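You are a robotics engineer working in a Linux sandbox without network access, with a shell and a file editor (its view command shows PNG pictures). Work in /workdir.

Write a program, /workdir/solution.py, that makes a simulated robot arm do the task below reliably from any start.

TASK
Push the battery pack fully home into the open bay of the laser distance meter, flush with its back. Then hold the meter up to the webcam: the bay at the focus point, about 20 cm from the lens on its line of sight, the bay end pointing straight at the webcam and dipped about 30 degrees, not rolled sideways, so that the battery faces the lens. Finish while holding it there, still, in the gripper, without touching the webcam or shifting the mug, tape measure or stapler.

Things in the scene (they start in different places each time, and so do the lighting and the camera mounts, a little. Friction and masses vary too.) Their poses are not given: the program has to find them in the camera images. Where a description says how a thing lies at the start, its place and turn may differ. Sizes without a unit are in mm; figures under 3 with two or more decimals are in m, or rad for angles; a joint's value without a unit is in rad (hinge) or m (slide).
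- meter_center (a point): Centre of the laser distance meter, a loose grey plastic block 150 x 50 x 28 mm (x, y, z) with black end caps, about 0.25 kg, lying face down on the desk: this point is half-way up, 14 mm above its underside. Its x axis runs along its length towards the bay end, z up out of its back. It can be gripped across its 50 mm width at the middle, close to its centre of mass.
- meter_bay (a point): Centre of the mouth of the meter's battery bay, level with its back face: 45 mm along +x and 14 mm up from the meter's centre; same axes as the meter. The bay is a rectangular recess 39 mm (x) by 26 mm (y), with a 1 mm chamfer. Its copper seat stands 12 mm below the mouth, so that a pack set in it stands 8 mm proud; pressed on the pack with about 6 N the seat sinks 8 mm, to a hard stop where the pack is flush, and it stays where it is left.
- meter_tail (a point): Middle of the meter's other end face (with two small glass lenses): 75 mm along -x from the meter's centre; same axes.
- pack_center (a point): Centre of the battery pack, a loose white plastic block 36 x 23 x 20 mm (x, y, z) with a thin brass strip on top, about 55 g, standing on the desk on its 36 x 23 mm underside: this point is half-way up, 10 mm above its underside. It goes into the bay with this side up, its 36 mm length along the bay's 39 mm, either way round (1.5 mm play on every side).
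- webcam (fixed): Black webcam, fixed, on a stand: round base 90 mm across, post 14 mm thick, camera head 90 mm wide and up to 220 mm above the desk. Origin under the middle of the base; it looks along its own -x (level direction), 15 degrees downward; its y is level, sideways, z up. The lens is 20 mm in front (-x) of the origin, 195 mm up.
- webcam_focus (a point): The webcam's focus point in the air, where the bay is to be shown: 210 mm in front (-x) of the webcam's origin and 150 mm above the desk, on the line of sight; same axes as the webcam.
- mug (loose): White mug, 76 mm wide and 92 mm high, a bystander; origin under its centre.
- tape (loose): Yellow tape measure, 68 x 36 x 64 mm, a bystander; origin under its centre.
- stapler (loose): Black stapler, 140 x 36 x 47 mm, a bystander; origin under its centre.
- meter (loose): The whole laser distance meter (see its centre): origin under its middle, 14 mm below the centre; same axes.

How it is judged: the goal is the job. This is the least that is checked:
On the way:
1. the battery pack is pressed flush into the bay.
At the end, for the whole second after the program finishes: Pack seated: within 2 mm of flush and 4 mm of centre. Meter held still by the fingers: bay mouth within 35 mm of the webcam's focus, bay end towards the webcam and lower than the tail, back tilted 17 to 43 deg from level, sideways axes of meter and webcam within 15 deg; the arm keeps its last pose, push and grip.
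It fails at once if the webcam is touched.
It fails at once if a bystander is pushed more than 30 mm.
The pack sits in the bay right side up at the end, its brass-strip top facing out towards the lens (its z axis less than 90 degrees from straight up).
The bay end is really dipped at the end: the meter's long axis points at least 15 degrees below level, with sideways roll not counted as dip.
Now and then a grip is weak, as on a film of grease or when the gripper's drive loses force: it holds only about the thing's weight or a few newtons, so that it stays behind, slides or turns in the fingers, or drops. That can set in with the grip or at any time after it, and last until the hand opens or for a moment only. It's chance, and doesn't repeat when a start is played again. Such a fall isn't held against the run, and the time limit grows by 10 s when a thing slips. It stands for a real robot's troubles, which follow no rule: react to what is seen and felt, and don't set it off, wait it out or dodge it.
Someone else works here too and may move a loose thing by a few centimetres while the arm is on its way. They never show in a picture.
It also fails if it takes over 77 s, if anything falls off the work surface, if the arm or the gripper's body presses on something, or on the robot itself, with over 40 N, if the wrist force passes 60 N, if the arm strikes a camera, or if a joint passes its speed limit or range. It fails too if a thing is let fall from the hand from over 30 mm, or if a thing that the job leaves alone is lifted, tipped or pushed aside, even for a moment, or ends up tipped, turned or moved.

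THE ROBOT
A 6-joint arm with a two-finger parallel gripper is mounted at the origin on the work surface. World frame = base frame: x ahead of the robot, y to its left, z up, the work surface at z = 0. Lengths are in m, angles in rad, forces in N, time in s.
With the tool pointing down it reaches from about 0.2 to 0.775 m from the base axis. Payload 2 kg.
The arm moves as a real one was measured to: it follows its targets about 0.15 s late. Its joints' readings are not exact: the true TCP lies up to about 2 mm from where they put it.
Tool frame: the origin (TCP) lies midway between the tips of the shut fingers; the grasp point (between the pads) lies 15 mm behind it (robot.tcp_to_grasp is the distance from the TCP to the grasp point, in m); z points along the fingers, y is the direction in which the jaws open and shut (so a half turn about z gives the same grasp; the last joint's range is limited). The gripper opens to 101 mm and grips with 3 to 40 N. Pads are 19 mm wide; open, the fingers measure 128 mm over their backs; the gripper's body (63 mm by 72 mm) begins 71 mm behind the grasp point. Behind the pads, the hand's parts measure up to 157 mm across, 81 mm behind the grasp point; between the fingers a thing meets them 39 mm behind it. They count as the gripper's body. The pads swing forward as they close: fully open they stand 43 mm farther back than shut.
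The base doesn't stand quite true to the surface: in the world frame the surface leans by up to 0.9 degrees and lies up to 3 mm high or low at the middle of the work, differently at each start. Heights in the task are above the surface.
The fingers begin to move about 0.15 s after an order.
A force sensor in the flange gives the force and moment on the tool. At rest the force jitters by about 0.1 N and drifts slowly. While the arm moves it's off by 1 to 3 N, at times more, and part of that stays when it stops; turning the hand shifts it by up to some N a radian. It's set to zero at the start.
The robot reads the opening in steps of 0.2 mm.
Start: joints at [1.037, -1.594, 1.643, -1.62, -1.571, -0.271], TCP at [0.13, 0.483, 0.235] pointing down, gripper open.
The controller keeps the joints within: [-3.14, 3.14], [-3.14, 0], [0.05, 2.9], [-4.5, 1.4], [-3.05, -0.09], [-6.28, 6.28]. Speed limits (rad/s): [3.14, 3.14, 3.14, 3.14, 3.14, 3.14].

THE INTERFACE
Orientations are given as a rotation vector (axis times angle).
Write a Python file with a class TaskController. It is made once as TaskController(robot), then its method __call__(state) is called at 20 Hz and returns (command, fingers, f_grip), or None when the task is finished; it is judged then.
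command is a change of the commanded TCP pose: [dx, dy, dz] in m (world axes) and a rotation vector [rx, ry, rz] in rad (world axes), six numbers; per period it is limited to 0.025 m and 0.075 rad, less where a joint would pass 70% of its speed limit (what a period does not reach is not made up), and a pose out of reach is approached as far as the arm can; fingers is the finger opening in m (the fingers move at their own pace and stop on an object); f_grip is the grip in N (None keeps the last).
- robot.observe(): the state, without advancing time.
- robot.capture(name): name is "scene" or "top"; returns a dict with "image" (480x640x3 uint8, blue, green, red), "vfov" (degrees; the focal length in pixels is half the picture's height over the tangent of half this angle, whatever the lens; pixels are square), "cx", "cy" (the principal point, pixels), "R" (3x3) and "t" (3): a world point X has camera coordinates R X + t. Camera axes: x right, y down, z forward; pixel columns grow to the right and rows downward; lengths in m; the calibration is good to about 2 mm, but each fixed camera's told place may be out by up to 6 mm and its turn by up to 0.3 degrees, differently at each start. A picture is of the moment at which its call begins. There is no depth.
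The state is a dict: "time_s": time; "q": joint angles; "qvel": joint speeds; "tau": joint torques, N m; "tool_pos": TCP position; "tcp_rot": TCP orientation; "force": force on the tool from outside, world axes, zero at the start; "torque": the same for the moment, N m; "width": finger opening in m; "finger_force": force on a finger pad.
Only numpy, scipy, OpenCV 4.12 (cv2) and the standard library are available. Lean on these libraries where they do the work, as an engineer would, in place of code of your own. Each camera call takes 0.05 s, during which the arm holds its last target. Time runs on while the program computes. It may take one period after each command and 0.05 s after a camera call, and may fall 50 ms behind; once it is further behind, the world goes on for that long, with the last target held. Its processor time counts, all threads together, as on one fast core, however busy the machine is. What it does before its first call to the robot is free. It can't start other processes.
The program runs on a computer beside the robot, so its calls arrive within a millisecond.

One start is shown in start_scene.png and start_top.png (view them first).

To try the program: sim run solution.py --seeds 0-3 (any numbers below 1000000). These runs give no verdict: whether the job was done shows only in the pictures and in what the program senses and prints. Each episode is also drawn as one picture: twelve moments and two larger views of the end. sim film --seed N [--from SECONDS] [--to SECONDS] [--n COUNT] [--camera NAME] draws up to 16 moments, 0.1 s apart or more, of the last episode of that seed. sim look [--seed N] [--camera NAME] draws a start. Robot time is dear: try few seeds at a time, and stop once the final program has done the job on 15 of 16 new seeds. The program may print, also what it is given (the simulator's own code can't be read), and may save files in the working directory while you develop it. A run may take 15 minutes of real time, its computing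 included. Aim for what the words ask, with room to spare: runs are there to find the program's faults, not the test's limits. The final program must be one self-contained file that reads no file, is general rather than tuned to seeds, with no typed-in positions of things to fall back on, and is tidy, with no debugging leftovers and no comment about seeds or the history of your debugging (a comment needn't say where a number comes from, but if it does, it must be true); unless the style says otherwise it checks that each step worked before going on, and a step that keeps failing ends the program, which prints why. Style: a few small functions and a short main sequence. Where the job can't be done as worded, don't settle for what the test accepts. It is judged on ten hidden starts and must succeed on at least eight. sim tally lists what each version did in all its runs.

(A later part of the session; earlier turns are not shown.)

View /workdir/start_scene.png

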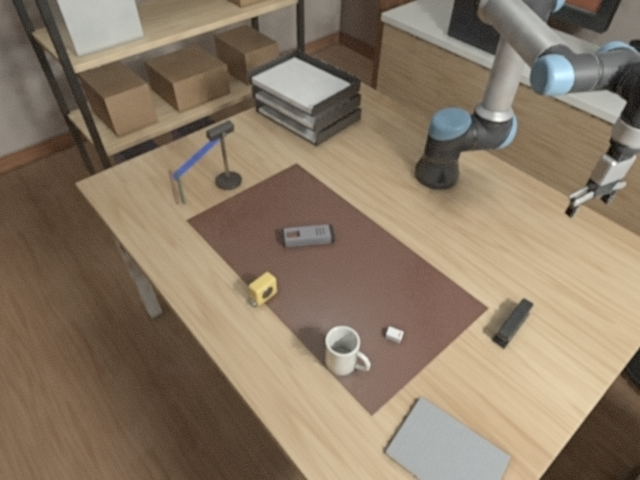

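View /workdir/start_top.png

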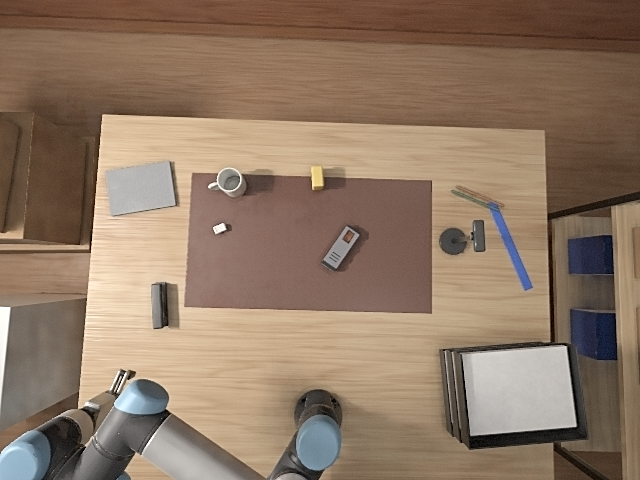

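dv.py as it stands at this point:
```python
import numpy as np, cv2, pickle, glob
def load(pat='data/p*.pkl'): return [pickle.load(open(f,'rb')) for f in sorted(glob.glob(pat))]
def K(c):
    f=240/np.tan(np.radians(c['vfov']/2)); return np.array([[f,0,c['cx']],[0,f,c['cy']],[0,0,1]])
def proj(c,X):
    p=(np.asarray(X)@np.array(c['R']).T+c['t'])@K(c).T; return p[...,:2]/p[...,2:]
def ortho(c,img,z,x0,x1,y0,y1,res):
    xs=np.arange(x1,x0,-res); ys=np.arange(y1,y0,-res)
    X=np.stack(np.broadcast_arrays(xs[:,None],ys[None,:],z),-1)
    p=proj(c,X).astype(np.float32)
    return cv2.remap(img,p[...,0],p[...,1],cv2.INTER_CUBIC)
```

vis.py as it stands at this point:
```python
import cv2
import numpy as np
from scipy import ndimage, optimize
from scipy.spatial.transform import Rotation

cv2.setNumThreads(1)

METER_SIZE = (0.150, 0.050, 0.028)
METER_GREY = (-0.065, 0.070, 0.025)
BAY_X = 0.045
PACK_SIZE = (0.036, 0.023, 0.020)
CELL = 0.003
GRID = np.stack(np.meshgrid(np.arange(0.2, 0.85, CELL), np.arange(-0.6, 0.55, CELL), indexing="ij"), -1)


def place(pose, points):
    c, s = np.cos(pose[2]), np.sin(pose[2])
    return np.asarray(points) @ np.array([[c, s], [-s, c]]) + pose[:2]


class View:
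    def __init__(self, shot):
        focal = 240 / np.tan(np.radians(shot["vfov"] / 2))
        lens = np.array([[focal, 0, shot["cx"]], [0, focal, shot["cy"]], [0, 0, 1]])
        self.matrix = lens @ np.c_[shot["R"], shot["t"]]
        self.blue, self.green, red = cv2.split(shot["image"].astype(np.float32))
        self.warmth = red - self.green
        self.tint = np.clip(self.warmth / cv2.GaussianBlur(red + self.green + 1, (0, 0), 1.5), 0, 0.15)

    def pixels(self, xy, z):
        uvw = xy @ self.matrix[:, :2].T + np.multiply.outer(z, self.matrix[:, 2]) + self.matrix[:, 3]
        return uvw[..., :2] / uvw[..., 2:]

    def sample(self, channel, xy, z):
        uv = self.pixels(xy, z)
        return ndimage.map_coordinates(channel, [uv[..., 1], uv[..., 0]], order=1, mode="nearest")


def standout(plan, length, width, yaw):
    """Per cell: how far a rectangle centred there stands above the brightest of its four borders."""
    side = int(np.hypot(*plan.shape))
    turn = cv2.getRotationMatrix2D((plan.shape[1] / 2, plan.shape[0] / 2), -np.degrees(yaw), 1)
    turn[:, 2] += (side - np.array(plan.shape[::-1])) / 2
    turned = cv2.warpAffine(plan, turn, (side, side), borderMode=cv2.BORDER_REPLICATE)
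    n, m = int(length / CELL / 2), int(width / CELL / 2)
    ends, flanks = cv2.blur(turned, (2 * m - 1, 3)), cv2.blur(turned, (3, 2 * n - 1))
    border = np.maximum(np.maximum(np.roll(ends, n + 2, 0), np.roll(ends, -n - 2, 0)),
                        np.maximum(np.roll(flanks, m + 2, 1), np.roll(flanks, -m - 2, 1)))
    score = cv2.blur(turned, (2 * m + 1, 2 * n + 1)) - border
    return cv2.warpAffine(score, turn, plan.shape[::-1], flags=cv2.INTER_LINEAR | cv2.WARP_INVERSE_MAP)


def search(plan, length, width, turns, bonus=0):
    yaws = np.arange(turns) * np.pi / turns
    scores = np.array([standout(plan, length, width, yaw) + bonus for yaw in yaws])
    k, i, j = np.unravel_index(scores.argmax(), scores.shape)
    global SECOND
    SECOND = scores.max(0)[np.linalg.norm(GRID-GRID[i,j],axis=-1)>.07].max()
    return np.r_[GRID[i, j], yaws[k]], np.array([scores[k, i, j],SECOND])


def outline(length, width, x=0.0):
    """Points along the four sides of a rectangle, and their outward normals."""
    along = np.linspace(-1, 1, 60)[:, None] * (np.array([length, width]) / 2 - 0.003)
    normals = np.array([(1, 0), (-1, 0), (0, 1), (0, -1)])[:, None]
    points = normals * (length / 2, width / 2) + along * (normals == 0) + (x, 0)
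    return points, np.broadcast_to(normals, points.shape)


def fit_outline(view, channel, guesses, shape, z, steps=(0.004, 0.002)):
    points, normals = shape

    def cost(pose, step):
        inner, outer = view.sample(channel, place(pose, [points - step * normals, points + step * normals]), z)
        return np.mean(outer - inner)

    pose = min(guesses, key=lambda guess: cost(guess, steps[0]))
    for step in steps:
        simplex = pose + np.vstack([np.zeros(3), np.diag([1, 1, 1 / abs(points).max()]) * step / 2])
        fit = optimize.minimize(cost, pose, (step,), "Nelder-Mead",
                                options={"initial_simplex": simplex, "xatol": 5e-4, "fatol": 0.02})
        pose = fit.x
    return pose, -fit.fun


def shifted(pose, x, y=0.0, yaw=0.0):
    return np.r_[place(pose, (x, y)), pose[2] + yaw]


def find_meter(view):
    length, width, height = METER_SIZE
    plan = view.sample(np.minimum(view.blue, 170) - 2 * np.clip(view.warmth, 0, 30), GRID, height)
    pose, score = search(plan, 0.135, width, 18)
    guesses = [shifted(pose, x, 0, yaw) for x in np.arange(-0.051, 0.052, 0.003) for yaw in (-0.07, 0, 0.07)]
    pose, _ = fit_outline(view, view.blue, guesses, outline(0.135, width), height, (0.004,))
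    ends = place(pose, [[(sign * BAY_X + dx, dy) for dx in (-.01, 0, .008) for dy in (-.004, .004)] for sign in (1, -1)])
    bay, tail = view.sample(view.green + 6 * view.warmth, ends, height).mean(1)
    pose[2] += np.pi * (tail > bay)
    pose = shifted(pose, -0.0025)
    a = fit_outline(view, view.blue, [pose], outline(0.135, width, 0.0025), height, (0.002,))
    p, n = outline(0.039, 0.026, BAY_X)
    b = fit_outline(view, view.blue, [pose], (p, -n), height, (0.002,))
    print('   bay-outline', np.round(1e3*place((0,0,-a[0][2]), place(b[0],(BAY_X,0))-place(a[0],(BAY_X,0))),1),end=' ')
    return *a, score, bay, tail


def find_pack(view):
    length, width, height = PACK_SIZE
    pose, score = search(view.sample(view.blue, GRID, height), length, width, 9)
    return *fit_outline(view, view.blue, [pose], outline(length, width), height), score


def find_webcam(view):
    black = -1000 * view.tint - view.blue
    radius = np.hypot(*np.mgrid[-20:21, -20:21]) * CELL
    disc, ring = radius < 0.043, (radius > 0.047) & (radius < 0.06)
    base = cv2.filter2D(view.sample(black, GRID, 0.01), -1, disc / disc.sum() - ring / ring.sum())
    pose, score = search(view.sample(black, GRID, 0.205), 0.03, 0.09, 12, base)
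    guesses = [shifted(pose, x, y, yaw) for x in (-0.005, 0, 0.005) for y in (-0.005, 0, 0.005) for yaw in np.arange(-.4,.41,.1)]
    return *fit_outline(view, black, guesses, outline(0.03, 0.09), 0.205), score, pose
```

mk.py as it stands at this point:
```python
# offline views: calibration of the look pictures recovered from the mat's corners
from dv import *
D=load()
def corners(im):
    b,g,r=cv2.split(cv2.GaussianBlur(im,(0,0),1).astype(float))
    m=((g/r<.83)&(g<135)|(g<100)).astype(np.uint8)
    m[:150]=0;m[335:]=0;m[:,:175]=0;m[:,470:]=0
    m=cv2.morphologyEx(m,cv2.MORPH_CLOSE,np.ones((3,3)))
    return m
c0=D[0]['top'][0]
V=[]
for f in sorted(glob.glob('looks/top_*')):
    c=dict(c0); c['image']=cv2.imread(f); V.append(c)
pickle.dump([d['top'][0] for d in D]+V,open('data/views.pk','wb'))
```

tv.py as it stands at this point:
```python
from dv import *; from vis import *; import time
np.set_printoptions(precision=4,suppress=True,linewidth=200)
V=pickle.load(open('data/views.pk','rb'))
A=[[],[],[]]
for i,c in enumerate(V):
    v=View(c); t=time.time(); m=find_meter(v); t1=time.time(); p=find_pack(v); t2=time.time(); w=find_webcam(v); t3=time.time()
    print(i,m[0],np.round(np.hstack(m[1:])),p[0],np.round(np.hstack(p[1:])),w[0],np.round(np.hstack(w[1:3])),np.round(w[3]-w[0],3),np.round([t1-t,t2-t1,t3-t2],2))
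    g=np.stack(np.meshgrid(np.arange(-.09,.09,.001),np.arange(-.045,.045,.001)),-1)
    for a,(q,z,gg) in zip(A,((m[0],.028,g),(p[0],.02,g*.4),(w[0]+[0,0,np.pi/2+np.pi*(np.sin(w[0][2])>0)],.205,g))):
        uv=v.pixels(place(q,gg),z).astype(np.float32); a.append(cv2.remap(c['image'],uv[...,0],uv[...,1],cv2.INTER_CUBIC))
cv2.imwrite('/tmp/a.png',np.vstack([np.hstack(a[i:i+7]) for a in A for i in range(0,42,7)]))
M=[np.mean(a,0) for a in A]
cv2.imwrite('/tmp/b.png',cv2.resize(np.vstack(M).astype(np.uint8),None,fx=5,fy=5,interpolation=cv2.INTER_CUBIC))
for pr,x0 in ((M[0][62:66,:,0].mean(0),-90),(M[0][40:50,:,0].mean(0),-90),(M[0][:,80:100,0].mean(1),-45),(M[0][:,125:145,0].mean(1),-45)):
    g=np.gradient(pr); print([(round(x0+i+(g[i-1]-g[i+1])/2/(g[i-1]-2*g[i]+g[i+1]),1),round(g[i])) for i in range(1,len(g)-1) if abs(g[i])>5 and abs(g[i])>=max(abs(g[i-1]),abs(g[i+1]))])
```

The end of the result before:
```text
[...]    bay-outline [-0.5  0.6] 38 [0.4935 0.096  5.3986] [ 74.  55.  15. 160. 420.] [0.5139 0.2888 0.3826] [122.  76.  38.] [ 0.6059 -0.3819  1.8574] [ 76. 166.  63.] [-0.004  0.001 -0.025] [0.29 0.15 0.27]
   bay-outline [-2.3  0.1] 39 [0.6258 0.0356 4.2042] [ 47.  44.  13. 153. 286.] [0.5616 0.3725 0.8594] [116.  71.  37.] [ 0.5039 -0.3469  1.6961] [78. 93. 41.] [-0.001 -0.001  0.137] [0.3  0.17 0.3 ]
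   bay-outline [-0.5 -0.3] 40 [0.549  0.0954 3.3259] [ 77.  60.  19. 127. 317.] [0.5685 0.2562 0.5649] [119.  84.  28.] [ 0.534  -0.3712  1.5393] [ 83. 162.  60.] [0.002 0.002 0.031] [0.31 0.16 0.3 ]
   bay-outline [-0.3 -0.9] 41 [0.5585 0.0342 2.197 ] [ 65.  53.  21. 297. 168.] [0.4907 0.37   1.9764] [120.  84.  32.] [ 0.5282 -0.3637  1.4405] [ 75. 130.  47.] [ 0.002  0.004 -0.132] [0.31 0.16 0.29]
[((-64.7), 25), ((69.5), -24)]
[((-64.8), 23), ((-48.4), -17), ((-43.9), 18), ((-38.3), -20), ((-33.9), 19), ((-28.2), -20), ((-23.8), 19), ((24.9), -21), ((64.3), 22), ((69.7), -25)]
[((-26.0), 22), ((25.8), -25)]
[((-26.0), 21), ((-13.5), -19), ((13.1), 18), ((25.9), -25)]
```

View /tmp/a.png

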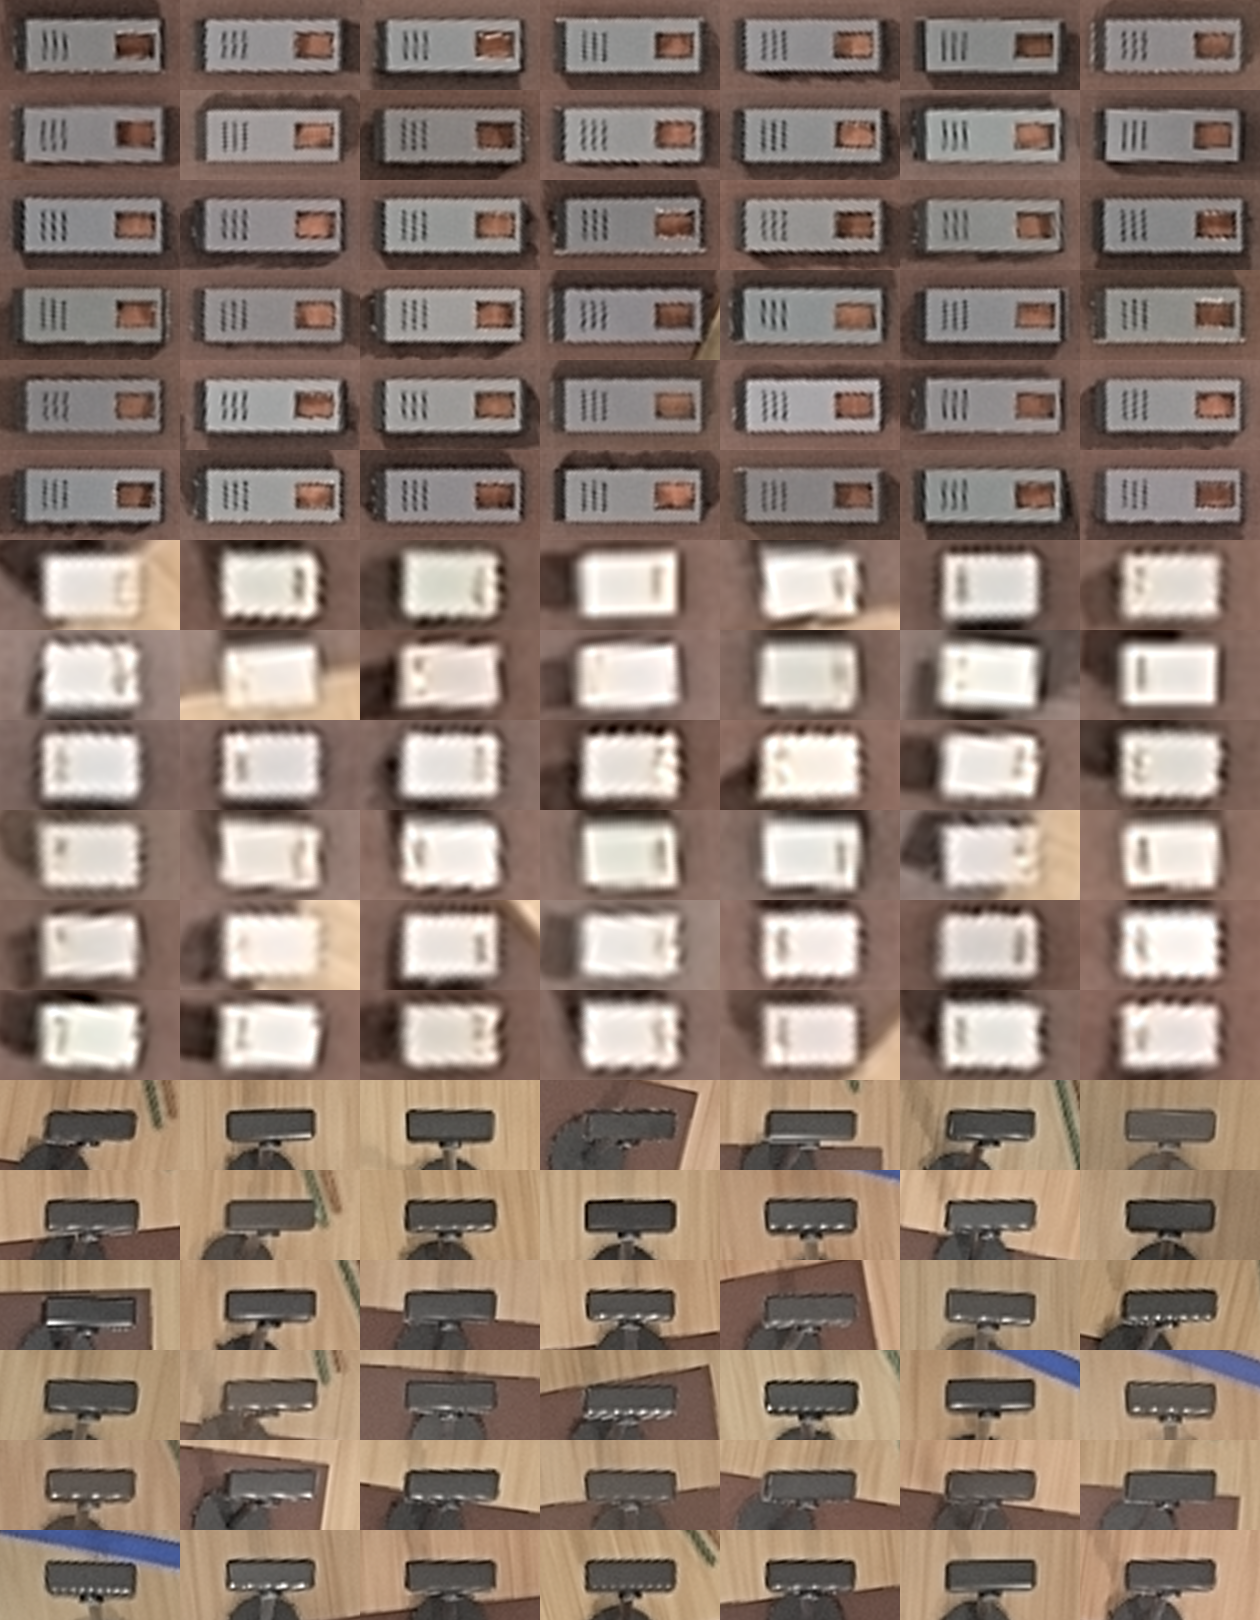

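```bash
cd /workdir; cat > solution.py <<'E'
"""Seat the battery pack in the laser meter's bay, then hold the meter up to the webcam.

The top camera is out by far more than the bay's play. So the pack is first set on the
meter's back and squared under the TCP: seeing it there gives the camera's error right
beside the bay. Heights are found by touch. Planar poses are (x, y, yaw).
"""
from collections import Counter, namedtuple

import cv2
import numpy as np
from scipy import ndimage, optimize
from scipy.spatial.transform import Rotation

cv2.setNumThreads(1)

METER_L, METER_W, METER_H = 0.150, 0.050, 0.028
GREY_L, GREY_X = 0.134, 0.003            # the grey part of the back, between the end caps
BAY_L, BAY_W, BAY_X = 0.039, 0.026, 0.045
PACK_L, PACK_W, PACK_H = 0.036, 0.023, 0.020
PROUD = 0.008                            # of a pack that is in the bay but not pressed
BALANCE_X = 0.008                        # centre of mass of the meter with its pack
HEAD_L, HEAD_W, HEAD_Z = 0.030, 0.090, 0.205
FOCUS_X, FOCUS_Z, DIP = -0.210, 0.150, np.radians(30)

PERIOD = 0.05
GRIP = 40.0
TRAVEL_Z = 0.125                         # clears the tallest bystander
LOOKOUT = (0.25, 0.32, 0.16)             # TCP place that leaves both cameras a free view
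TRIES = 4

CELL = 0.003
GRID = np.stack(np.meshgrid(np.arange(0.24, 0.84, CELL), np.arange(-0.6, 0.56, CELL), indexing="ij"), -1)

Scene = namedtuple("Scene", "meter pack pack_on_meter clutter side_view")


class StepFailed(Exception):
    """A step did not work; a fresh look decides what to do next."""


def require(condition, why):
    if not condition:
        raise StepFailed(why)


# ---------------------------------------------------------------- geometry

def place(pose, points):
    """Points given in the frame of a planar pose, in the world."""
    c, s = np.cos(pose[2]), np.sin(pose[2])
    return np.asarray(points) @ np.array([[c, s], [-s, c]]) + pose[:2]


def local(pose, points):
    """World points in the frame of a planar pose."""
    return place((0, 0, -pose[2]), points - pose[:2])


def shifted(pose, x, y=0.0, yaw=0.0):
    return np.r_[place(pose, (x, y)), pose[2] + yaw]


def nearest(angle, reference, period=np.pi):
    return angle + period * np.round((reference - angle) / period)


def tip_rise(width):
    """How far behind the TCP the fingertips stand: they swing on 55 mm links."""
    link, splay = 0.055, 0.0033
    return np.sqrt(link**2 - splay**2) - np.sqrt(link**2 - (splay + width / 2)**2)


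# ---------------------------------------------------------------- vision

class View:
    """A calibrated picture. Desk and mat are warm (red above green); the things are not."""

    def __init__(self, shot):
        focal = shot["image"].shape[0] / 2 / np.tan(np.radians(shot["vfov"] / 2))
        lens = np.array([[focal, 0, shot["cx"]], [0, focal, shot["cy"]], [0, 0, 1]])
        self.matrix = lens @ np.c_[shot["R"], shot["t"]]
        self.blue, self.green, red = cv2.split(shot["image"].astype(np.float32))
        self.warmth = red - self.green
        self.tint = np.clip(self.warmth / cv2.GaussianBlur(red + self.green + 1, (0, 0), 1.5), 0, 0.15)

    def sample(self, channel, xy, z):
        """The channel's values where these world points appear."""
        u, v, w = (row[0] * xy[..., 0] + row[1] * xy[..., 1] + row[2] * z + row[3] for row in self.matrix)
        return ndimage.map_coordinates(channel, [v / w, u / w], order=1, mode="nearest")


def standout(plan, length, width, yaw):
    """Per grid cell: how far a rectangle centred there stands above its brightest border."""
    side = int(np.hypot(*plan.shape))
    turn = cv2.getRotationMatrix2D((plan.shape[1] / 2, plan.shape[0] / 2), -np.degrees(yaw), 1)
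    turn[:, 2] += (side - np.array(plan.shape[::-1])) / 2
    turned = cv2.warpAffine(plan, turn, (side, side), borderMode=cv2.BORDER_REPLICATE)
    n, m = int(length / CELL / 2), int(width / CELL / 2)
    ends, flanks = cv2.blur(turned, (2 * m - 1, 3)), cv2.blur(turned, (3, 2 * n - 1))
    border = np.maximum(np.maximum(np.roll(ends, n + 2, 0), np.roll(ends, -n - 2, 0)),
                        np.maximum(np.roll(flanks, m + 2, 1), np.roll(flanks, -m - 2, 1)))
    score = cv2.blur(turned, (2 * m + 1, 2 * n + 1)) - border
    return cv2.warpAffine(score, turn, plan.shape[::-1], flags=cv2.INTER_LINEAR | cv2.WARP_INVERSE_MAP)


def search(plan, length, width, turns, bonus=0):
    """Rough pose of the rectangle that stands out most."""
    yaws = np.arange(turns) * np.pi / turns
    scores = np.array([standout(plan, length, width, yaw) + bonus for yaw in yaws])
    k, i, j = np.unravel_index(scores.argmax(), scores.shape)
    return np.r_[GRID[i, j], yaws[k]]


def outline(length, width, x=0.0):
    """Points along the four sides of a rectangle, and their outward normals."""
    along = np.linspace(-1, 1, 60)[:, None] * (np.array([length, width]) / 2 - 0.003)
    normals = np.array([(1, 0), (-1, 0), (0, 1), (0, -1)])[:, None]
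    points = normals * (length / 2, width / 2) + along * (normals == 0) + (x, 0)
    return points, np.broadcast_to(normals, points.shape)


def fit_outline(view, channel, guesses, shape, z):
    """The pose, and the contrast, at which the channel falls most sharply across an outline."""
    points, normals = shape

    def cost(pose, step):
        inner, outer = view.sample(channel, place(pose, [points - step * normals, points + step * normals]), z)
        return np.mean(outer - inner)

    pose = min(guesses, key=lambda guess: cost(guess, 0.004))
    for step in (0.004, 0.002):
        simplex = pose + np.vstack([np.zeros(3), np.diag([1, 1, 1 / abs(points).max()]) * step / 2])
        fit = optimize.minimize(cost, pose, (step,), "Nelder-Mead",
                                options={"initial_simplex": simplex, "xatol": 5e-4, "fatol": 0.02})
        pose = fit.x
    return pose, -fit.fun


def find_meter(view):
    grey = np.minimum(view.blue, 170) - 2 * np.clip(view.warmth, 0, 30)
    rough = search(view.sample(grey, GRID, METER_H), GREY_L, METER_W, 18)
    guesses = [shifted(rough, x, 0, yaw) for x in np.arange(-0.051, 0.052, 0.003) for yaw in (-0.07, 0, 0.07)]
    pose, contrast = fit_outline(view, view.blue, guesses, outline(GREY_L, METER_W), METER_H)
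    spots = np.array([(BAY_X + x, y) for x in (-0.01, 0, 0.008) for y in (-0.004, 0.004)])
    ahead, behind = view.sample(view.green + 6 * view.warmth, place(pose, [spots, -spots]), METER_H).mean(1)
    require(contrast > 25 and abs(ahead - behind) > 30, "no meter is seen lying with its bay up")
    pose[2] += np.pi * (behind > ahead)   # the bay shows copper or the white pack
    return shifted(pose, -GREY_X)


def find_pack(view, meter):
    """The pack's pose, and whether it is on the meter rather than on the desk."""
    pose = search(view.sample(view.blue, GRID, PACK_H), PACK_L, PACK_W, 9)
    x, y = local(meter, pose[:2])
    on_meter = abs(x) < METER_L / 2 and abs(y) < METER_W / 2 + 0.003
    top = PACK_H if not on_meter else METER_H + (PROUD / 2 if abs(x - BAY_X) < 0.009 else PACK_H)
    guesses = [shifted(pose, x, y) for x in (-0.004, 0, 0.004) for y in (-0.004, 0, 0.004)]
    pose, contrast = fit_outline(view, view.blue, guesses, outline(PACK_L, PACK_W), top)
    require(contrast > 30, "the pack is not seen")
    return pose, on_meter


def find_webcam(view, meter):
    """A black bar in the air above a black disc, taken to face the meter's side of the desk."""
    black = -1000 * view.tint - view.blue
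    radius = np.hypot(*np.mgrid[-20:21, -20:21]) * CELL
    disc, ring = radius < 0.043, (radius > 0.047) & (radius < 0.06)
    base = cv2.filter2D(view.sample(black, GRID, 0.01), -1, disc / disc.sum() - ring / ring.sum())
    base[np.linalg.norm(GRID - meter[:2], axis=-1) < METER_L / 2] = 0
    rough = search(view.sample(black, GRID, HEAD_Z), HEAD_L, HEAD_W, 12, 2 * base)
    guesses = [shifted(rough, x, y, yaw) for x in (-0.005, 0, 0.005) for y in (-0.005, 0, 0.005)
               for yaw in np.linspace(-0.4, 0.4, 9)]
    pose, contrast = fit_outline(view, black, guesses, outline(HEAD_L, HEAD_W), HEAD_Z)
    require(contrast > 20, "the webcam is not seen")
    pose[2] += np.pi * (local(pose, meter[:2])[0] > 0)
    return pose


def find_clutter(view, meter, pack):
    """Desk points covered by things other than the meter and the pack."""
    def dull(channel, scale):
        plan = np.clip(view.sample(channel, GRID, 0.03) * scale, 0, 255).astype(np.uint8)
        return plan < 0.6 * cv2.medianBlur(plan, 61)

    yellow = view.sample(view.green - view.blue, GRID, 0.03) > 75
    points = GRID[ndimage.binary_opening(dull(view.warmth, 4) & dull(view.tint, 1500) | yellow)]
    for pose, size in ((meter, (METER_L, METER_W)), (pack, (PACK_L, PACK_W))):
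        points = points[(abs(local(pose, points)) > np.array(size) / 2 + 0.012).any(1)]
    return points


def clearance(points, start, end):
    """Distance from a line segment to the nearest of the points."""
    path = np.linspace(start, end, 30)
    return np.linalg.norm(points[:, None] - path, axis=-1).min(initial=1.0)


def has_moved(before, now, pose, length, width, z):
    """Whether a thing's patch in the earlier view matches better somewhere else now."""
    reach = 20
    xs, ys = (np.arange(-size / 2 - 0.009 - reach * CELL, size / 2 + 0.009 + reach * CELL, CELL)
              for size in (length, width))
    area = place(pose, np.stack(np.meshgrid(xs, ys), -1))
    patch = before.sample(before.blue, area[reach:-reach, reach:-reach], z)
    match = cv2.matchTemplate(now.sample(now.blue, area, z), patch, cv2.TM_CCOEFF_NORMED)
    stayed = match[reach - 1:reach + 2, reach - 1:reach + 2].max()
    return match.max() > max(stayed + 0.1, 0.6)


# ---------------------------------------------------------------- arm

class Arm:
    """Motion primitives, as generators of one command per period.

    The target is (x, y, z, yaw, pitch) of the tool; pitch is about the jaw axis, 0 is down.
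    """

    def __init__(self, state):
        self.state = state
        self.adopt_reading()
        self.target = np.r_[self.sent_pos, self.sent_rot.as_euler("ZYX")[0], 0.0]
        self.opening = state["width"]
        self.held = None   # width of the thing in the fingers

    def adopt_reading(self):
        self.sent_pos, self.sent_rot = np.array(self.state["tool_pos"]), Rotation.from_rotvec(self.state["tcp_rot"])

    def send(self, target):
        rot = Rotation.from_euler("ZYX", [target[3], target[4], np.pi])
        command = np.r_[target[:3] - self.sent_pos, (rot * self.sent_rot.inv()).as_rotvec()]
        self.target, self.sent_pos, self.sent_rot = target, target[:3], rot
        yield command, self.opening, GRIP
        if self.held and abs(self.state["width"] - self.held) > 0.003:
            self.held = None
            raise StepFailed("the thing slipped out of the fingers")

    def wait(self, seconds):
        for _ in range(round(seconds / PERIOD)):
            yield from self.send(self.target)

    def move(self, xy=None, z=None, yaw=None, pitch=None, pace=1.0):
        """Go smoothly to a new target; what is not given is kept."""
        start, goal = self.target, self.target.copy()
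        for index, value in ((slice(2), xy), (2, z), (3, yaw), (4, pitch)):
            if value is not None:
                goal[index] = value
        way, turn = np.linalg.norm((goal - start)[:3]), np.linalg.norm((goal - start)[3:])
        seconds = max(way / 0.29, 1.5 * np.sqrt(way), turn / 0.9, (turn + way / 0.4) / 1.3) / pace
        for phase in np.linspace(0, np.pi, int(np.ceil(seconds / PERIOD)) + 1)[1:]:
            yield from self.send(start + (goal - start) * (1 - np.cos(phase)) / 2)

    def settle(self):
        """Let the arm catch up with its target, and make up what the controller left out."""
        for _ in range(3):
            yield from self.wait(0.3)
            if np.linalg.norm(self.state["tool_pos"] - self.sent_pos) < 0.001:
                return
            yield from self.wait(0.3)
            self.adopt_reading()
            yield from self.send(self.target)
        raise StepFailed("the arm does not reach its target")

    def tips_to(self, z, **rest):
        """Move so that the fingertips, rather than the TCP, stand at height z."""
        yield from self.move(z=z - tip_rise(self.held or self.opening), **rest)

    def touch(self, lowest, force=4.0, speed=0.009):
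        """Sink until something resists; returns the fingertips' height there, or None."""
        yield from self.settle()
        rise, zero = tip_rise(self.state["width"]), self.state["force"][2]
        while self.state["tool_pos"][2] + rise > lowest:
            goal = self.target.copy()
            goal[2] = max(goal[2] - speed * PERIOD, lowest - rise - 0.0005)
            yield from self.send(goal)
            if self.state["force"][2] - zero > force:
                contact = self.state["tool_pos"][2]
                yield from self.send(np.r_[goal[:2], contact + 0.001, goal[3:]])
                return contact + rise
        return None

    def fingers(self, opening):
        """Set the opening and wait for the fingers to stop."""
        self.opening, self.held = opening, None
        yield from self.wait(0.25)
        last = np.inf
        while abs(self.state["width"] - last) > 0.0003:
            last = self.state["width"]
            yield from self.wait(0.1)

    def grip(self, width):
        yield from self.fingers(width - 0.007)
        require(abs(self.state["width"] - width) < 0.002,
                f"gripped {self.state['width'] * 1000:.1f} mm instead of {width * 1000:.0f} mm")
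        self.held = width

    def turn_for(self, yaw):
        """Of the tool yaws that give the same grasp, a near one well inside the wrist's range."""
        return nearest(yaw, np.clip(self.target[3], -np.pi / 2, np.pi / 2))


# ---------------------------------------------------------------- task

class TaskController:
    def __init__(self, robot):
        self.robot = robot
        self.arm = Arm(robot.observe())
        self.webcam = None
        self.offset = np.zeros(3)   # to add to a pose seen from above to get the arm's
        self.desk = 0.0             # heights as the arm reads them
        self.back = METER_H
        self.squared_at = None
        self.script = self.main()

    def __call__(self, state):
        self.arm.state = state
        return next(self.script, None)

    def main(self):
        failures, last = Counter(), None
        while last != self.show_meter:
            step = self.look
            try:
                scene = yield from self.look(first=not failures and last is None)
                step = self.choose(scene, last)
                print(f"{self.arm.state['time_s']:.1f} s: {step.__name__}")
                yield from step(scene)
                last = step
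            except StepFailed as why:
                print(f"{self.arm.state['time_s']:.1f} s: {step.__name__} failed: {why}")
                failures[step] += 1
                last = (step, "failed")
                yield from self.let_go()
                if failures[step] == TRIES:
                    print(f"Giving up: {step.__name__} failed {TRIES} times.")
                    return
        print(f"{self.arm.state['time_s']:.1f} s: done")

    def choose(self, scene, last):
        askew = nearest(scene.pack[2] - scene.meter[2], 0)
        in_bay = np.linalg.norm(local(scene.meter, scene.pack[:2]) - (BAY_X, 0)) < 0.005 and abs(askew) < 0.25
        if in_bay and last in (self.insert_pack, self.press_pack):
            return self.show_meter
        if in_bay and last != (self.press_pack, "failed"):
            return self.press_pack
        if last == self.stage_pack and scene.pack_on_meter:
            return self.insert_pack
        return self.stage_pack

    def look(self, first):
        arm = self.arm
        if not first:
            yield from arm.move(z=max(arm.target[2], TRAVEL_Z))
            yield from arm.move(LOOKOUT[:2], LOOKOUT[2], pitch=0)
            yield from arm.wait(0.15)
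        top, side = View(self.robot.capture("top")), View(self.robot.capture("scene"))
        meter = find_meter(top)
        pack, on_meter = find_pack(top, meter)
        if self.webcam is None:
            self.webcam = find_webcam(top, meter)
        return Scene(meter, pack, on_meter, find_clutter(top, meter, pack), side)

    def check_unmoved(self, scene, name, pose, *size):
        now = View(self.robot.capture("scene"))
        require(not has_moved(scene.side_view, now, pose, *size), f"the {name} has been moved")

    def pick_pack(self, scene, across, margin, grip_height):
        """Grip the pack across its length or width; returns the height of what it stands on."""
        arm, pack = self.arm, scene.pack + self.offset
        support = self.back if scene.pack_on_meter else self.desk
        arm.opening = across + 2 * margin
        yield from arm.move(pack[:2], TRAVEL_Z, arm.turn_for(pack[2] + (across == PACK_L) * np.pi / 2))
        self.check_unmoved(scene, "pack", scene.pack, PACK_L, PACK_W, PACK_H + METER_H * scene.pack_on_meter)
        yield from arm.tips_to(support + PACK_H + margin / 2)
        support = yield from arm.touch(support - 0.016)
        require(support is not None, "felt nothing under the pack")
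        yield from arm.move(z=support + grip_height - tip_rise(across))
        yield from arm.grip(across)
        return support

    def stage_pack(self, scene):
        """Set the pack on the meter's back, centred under the TCP in both directions."""
        arm, meter = self.arm, scene.meter + self.offset
        room = {across: clearance(scene.clutter, *place(scene.pack, [jaw, np.negative(jaw)]))
                for across, jaw in ((PACK_W, (0, 0.055)), (PACK_L, (0.062, 0)))}
        across, other = (PACK_W, PACK_L) if room[PACK_W] > min(room[PACK_L], 0.04) else (PACK_L, PACK_W)
        support = yield from self.pick_pack(scene, across, 0.014, 0.004)
        back = support if scene.pack_on_meter else support + METER_H

        free = clearance(scene.clutter, scene.pack[:2], scene.meter[:2]) > 0.07
        yield from arm.tips_to(back + 0.024 if free else TRAVEL_Z)
        yield from arm.move(meter[:2], yaw=arm.turn_for(meter[2] + (across == PACK_L) * np.pi / 2))
        self.check_unmoved(scene, "meter", scene.meter, METER_L, METER_W, METER_H)
        yield from arm.tips_to(back + 0.016)
        tips = yield from arm.touch(back - 0.01)
        require(tips is not None, "felt no meter under the pack")
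        self.back = tips - 0.004
        self.desk = self.back - METER_H

        yield from arm.fingers(0.068)
        yield from arm.move(z=tips + 0.001 - tip_rise(other), yaw=arm.turn_for(arm.target[3] + np.pi / 2))
        yield from arm.grip(other)
        self.squared_at = arm.state["tool_pos"][:2].copy()
        yield from arm.fingers(other + 0.014)

    def insert_pack(self, scene):
        """Calibrate on the squared pack, lower it into the bay and press it home."""
        arm = self.arm
        offset = self.squared_at - scene.pack[:2]
        require(np.linalg.norm(offset) < 0.018, "the pack is not where it was left")
        self.offset = np.r_[offset, 0]
        self.back = yield from self.pick_pack(scene, PACK_W, 0.007, 0.010)
        bay = shifted(scene.meter + self.offset, BAY_X)
        for nudge in 0.002 * np.array([(0, 0), (1, 0), (-1, 0), (0, 1), (0, -1)]):
            yield from arm.tips_to(self.back + 0.014)
            yield from arm.move(place(bay, nudge), yaw=nearest(bay[2], arm.target[3]))
            tips = yield from arm.touch(self.back + 0.0015)
            if tips is None or tips < self.back + 0.005:
                yield from arm.fingers(PACK_W + 0.012)
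                yield from self.press_at(arm.target[:2])
                return
        yield from arm.tips_to(self.back + 0.014)
        yield from arm.move(self.squared_at)
        raise StepFailed("the pack does not enter the bay")

    def press_pack(self, scene):
        """Press a pack that is found lying in the bay."""
        arm, bay = self.arm, shifted(scene.meter + self.offset, BAY_X)
        arm.opening = METER_W - 0.016
        yield from arm.move(bay[:2], TRAVEL_Z, arm.turn_for(bay[2]))
        self.check_unmoved(scene, "meter", scene.meter, METER_L, METER_W, METER_H)
        yield from arm.tips_to(self.back + PROUD + 0.004)
        back = yield from arm.touch(self.back - 0.008)
        require(back is not None, "felt no meter beside the bay")
        self.back = back
        yield from self.press_at(bay[:2])

    def press_at(self, xy):
        arm = self.arm
        yield from arm.move(xy, self.back + PROUD + 0.004)
        yield from arm.fingers(0.0)
        top = yield from arm.touch(self.back - 0.003, force=14.0, speed=0.006)
        require(top is not None and abs(top - self.back) < 0.0012, "the pack does not go flush")
        print(f"Pack pressed to {(top - self.back) * 1000:+.1f} mm from flush.")

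    def show_meter(self, scene):
        arm, grasp = self.arm, shifted(scene.meter + self.offset, BALANCE_X)
        depth = METER_H - 0.004
        arm.opening = METER_W + 0.012
        yield from arm.move(grasp[:2], TRAVEL_Z, arm.turn_for(grasp[2]))
        self.check_unmoved(scene, "meter", scene.meter, METER_L, METER_W, METER_H)
        yield from arm.tips_to(self.back + 0.004)
        require((yield from arm.touch(self.back - 0.005)) is None, "a finger landed on the meter")
        yield from arm.move(z=self.back - depth - tip_rise(METER_W), pace=0.5)
        yield from arm.grip(METER_W)

        sign = np.sign(np.cos(arm.target[3] - grasp[2]))
        turn = nearest(self.webcam[2] - grasp[2], 0, 2 * np.pi)
        bay_ahead, bay_above = BAY_X - BALANCE_X, depth + tip_rise(METER_W)   # from the TCP
        ahead, above = place((0, 0, -DIP), (bay_ahead, bay_above))
        yield from arm.move(z=TRAVEL_Z, pace=0.6)
        yield from arm.move(place(self.webcam + self.offset, (FOCUS_X - ahead, 0)), self.desk + FOCUS_Z - above,
                            arm.target[3] + turn, sign * DIP, pace=0.8)
        yield from arm.settle()
        self.robot.capture("scene"), self.robot.capture("top")

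    def let_go(self):
        """Put down whatever is still in the hand, and free the fingers."""
        arm = self.arm
        if arm.held:
            yield from arm.touch(self.desk)
        yield from arm.fingers(min(arm.state["width"] + 0.014, 0.1))
E
cat > dev.py <<'E'
import sys, pickle, time, os
sys.path.insert(0,'/workdir')
import numpy as np, solution as S
np.set_printoptions(precision=4,suppress=True,linewidth=200)
class Rec:
    def __init__(s,r): s.r=r; s.shots=[]; s.t=0
    def observe(s): return s.r.observe()
    def capture(s,n):
        c=s.r.capture(n); s.shots.append((s.t,n,c)); return c
_t=S.Arm.touch
def touch(s,lowest,**k):
    z0=s.target[2]+S.tip_rise(s.state['width'])
    r=yield from _t(s,lowest,**k); print(f"   {s.state['time_s']:.1f} touch from {z0:.4f} ->",r and round(r,4),'xy',s.target[:2],'w',round(s.state['width'],4)); return r
S.Arm.touch=touch
class TaskController(S.TaskController):
    def __init__(s,robot):
        s.log=[]; super().__init__(Rec(robot))
    def choose(s,sc,last):
        print('   meter',sc.meter,'pack',sc.pack,'rel',S.local(sc.meter,sc.pack[:2]),'off',s.offset,'cam',s.webcam); return super().choose(sc,last)
    def __call__(s,st):
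        s.robot.t=st['time_s']; c=super().__call__(st); s.log.append((st,s.arm.target,s.arm.opening))
        if c is None:
            f=f'/workdir/data/r{time.time_ns()}.pkl'; print(f); pickle.dump((s.log,s.robot.shots),open(f,'wb'))
        return c
E
cat > tc.py <<'E'
from dv import *; import solution as S, time
V=pickle.load(open('data/views.pk','rb')); o=[]
for c in V:
    v=S.View(c); m=S.find_meter(v); p,_=S.find_pack(v,m); w=S.find_webcam(v,m); t=time.time(); pts=S.find_clutter(v,m,p); t=time.time()-t
    im=c['image'].copy()
    uv=proj(c,np.c_[pts,np.full(len(pts),.03)]).round().astype(int); im[uv[:,1],uv[:,0]]=(0,255,0)
    a,b=proj(c,np.c_[S.place(w,[(0,0),(-.21,0)]),[0,0]]).astype(int); cv2.line(im,tuple(a),tuple(b),(255,0,0))
    room=[S.clearance(pts,*S.place(p,[j,np.negative(j)])) for j in ((0,.055),(.062,0))]+[S.clearance(pts,p[:2],m[:2])]
    im=im[140:350,130:500].copy(); cv2.putText(im,' '.join(f'{r*1e3:.0f}' for r in room),(100,200),0,.6,(0,0,0),2); o.append(im)
print(t)
cv2.imwrite('/tmp/a.png',np.vstack([np.hstack(o[i:i+5]) for i in range(2,42,5)]))
E
python3 tc.py
```

View /tmp/a.png

```text
0.04625892639160156
```

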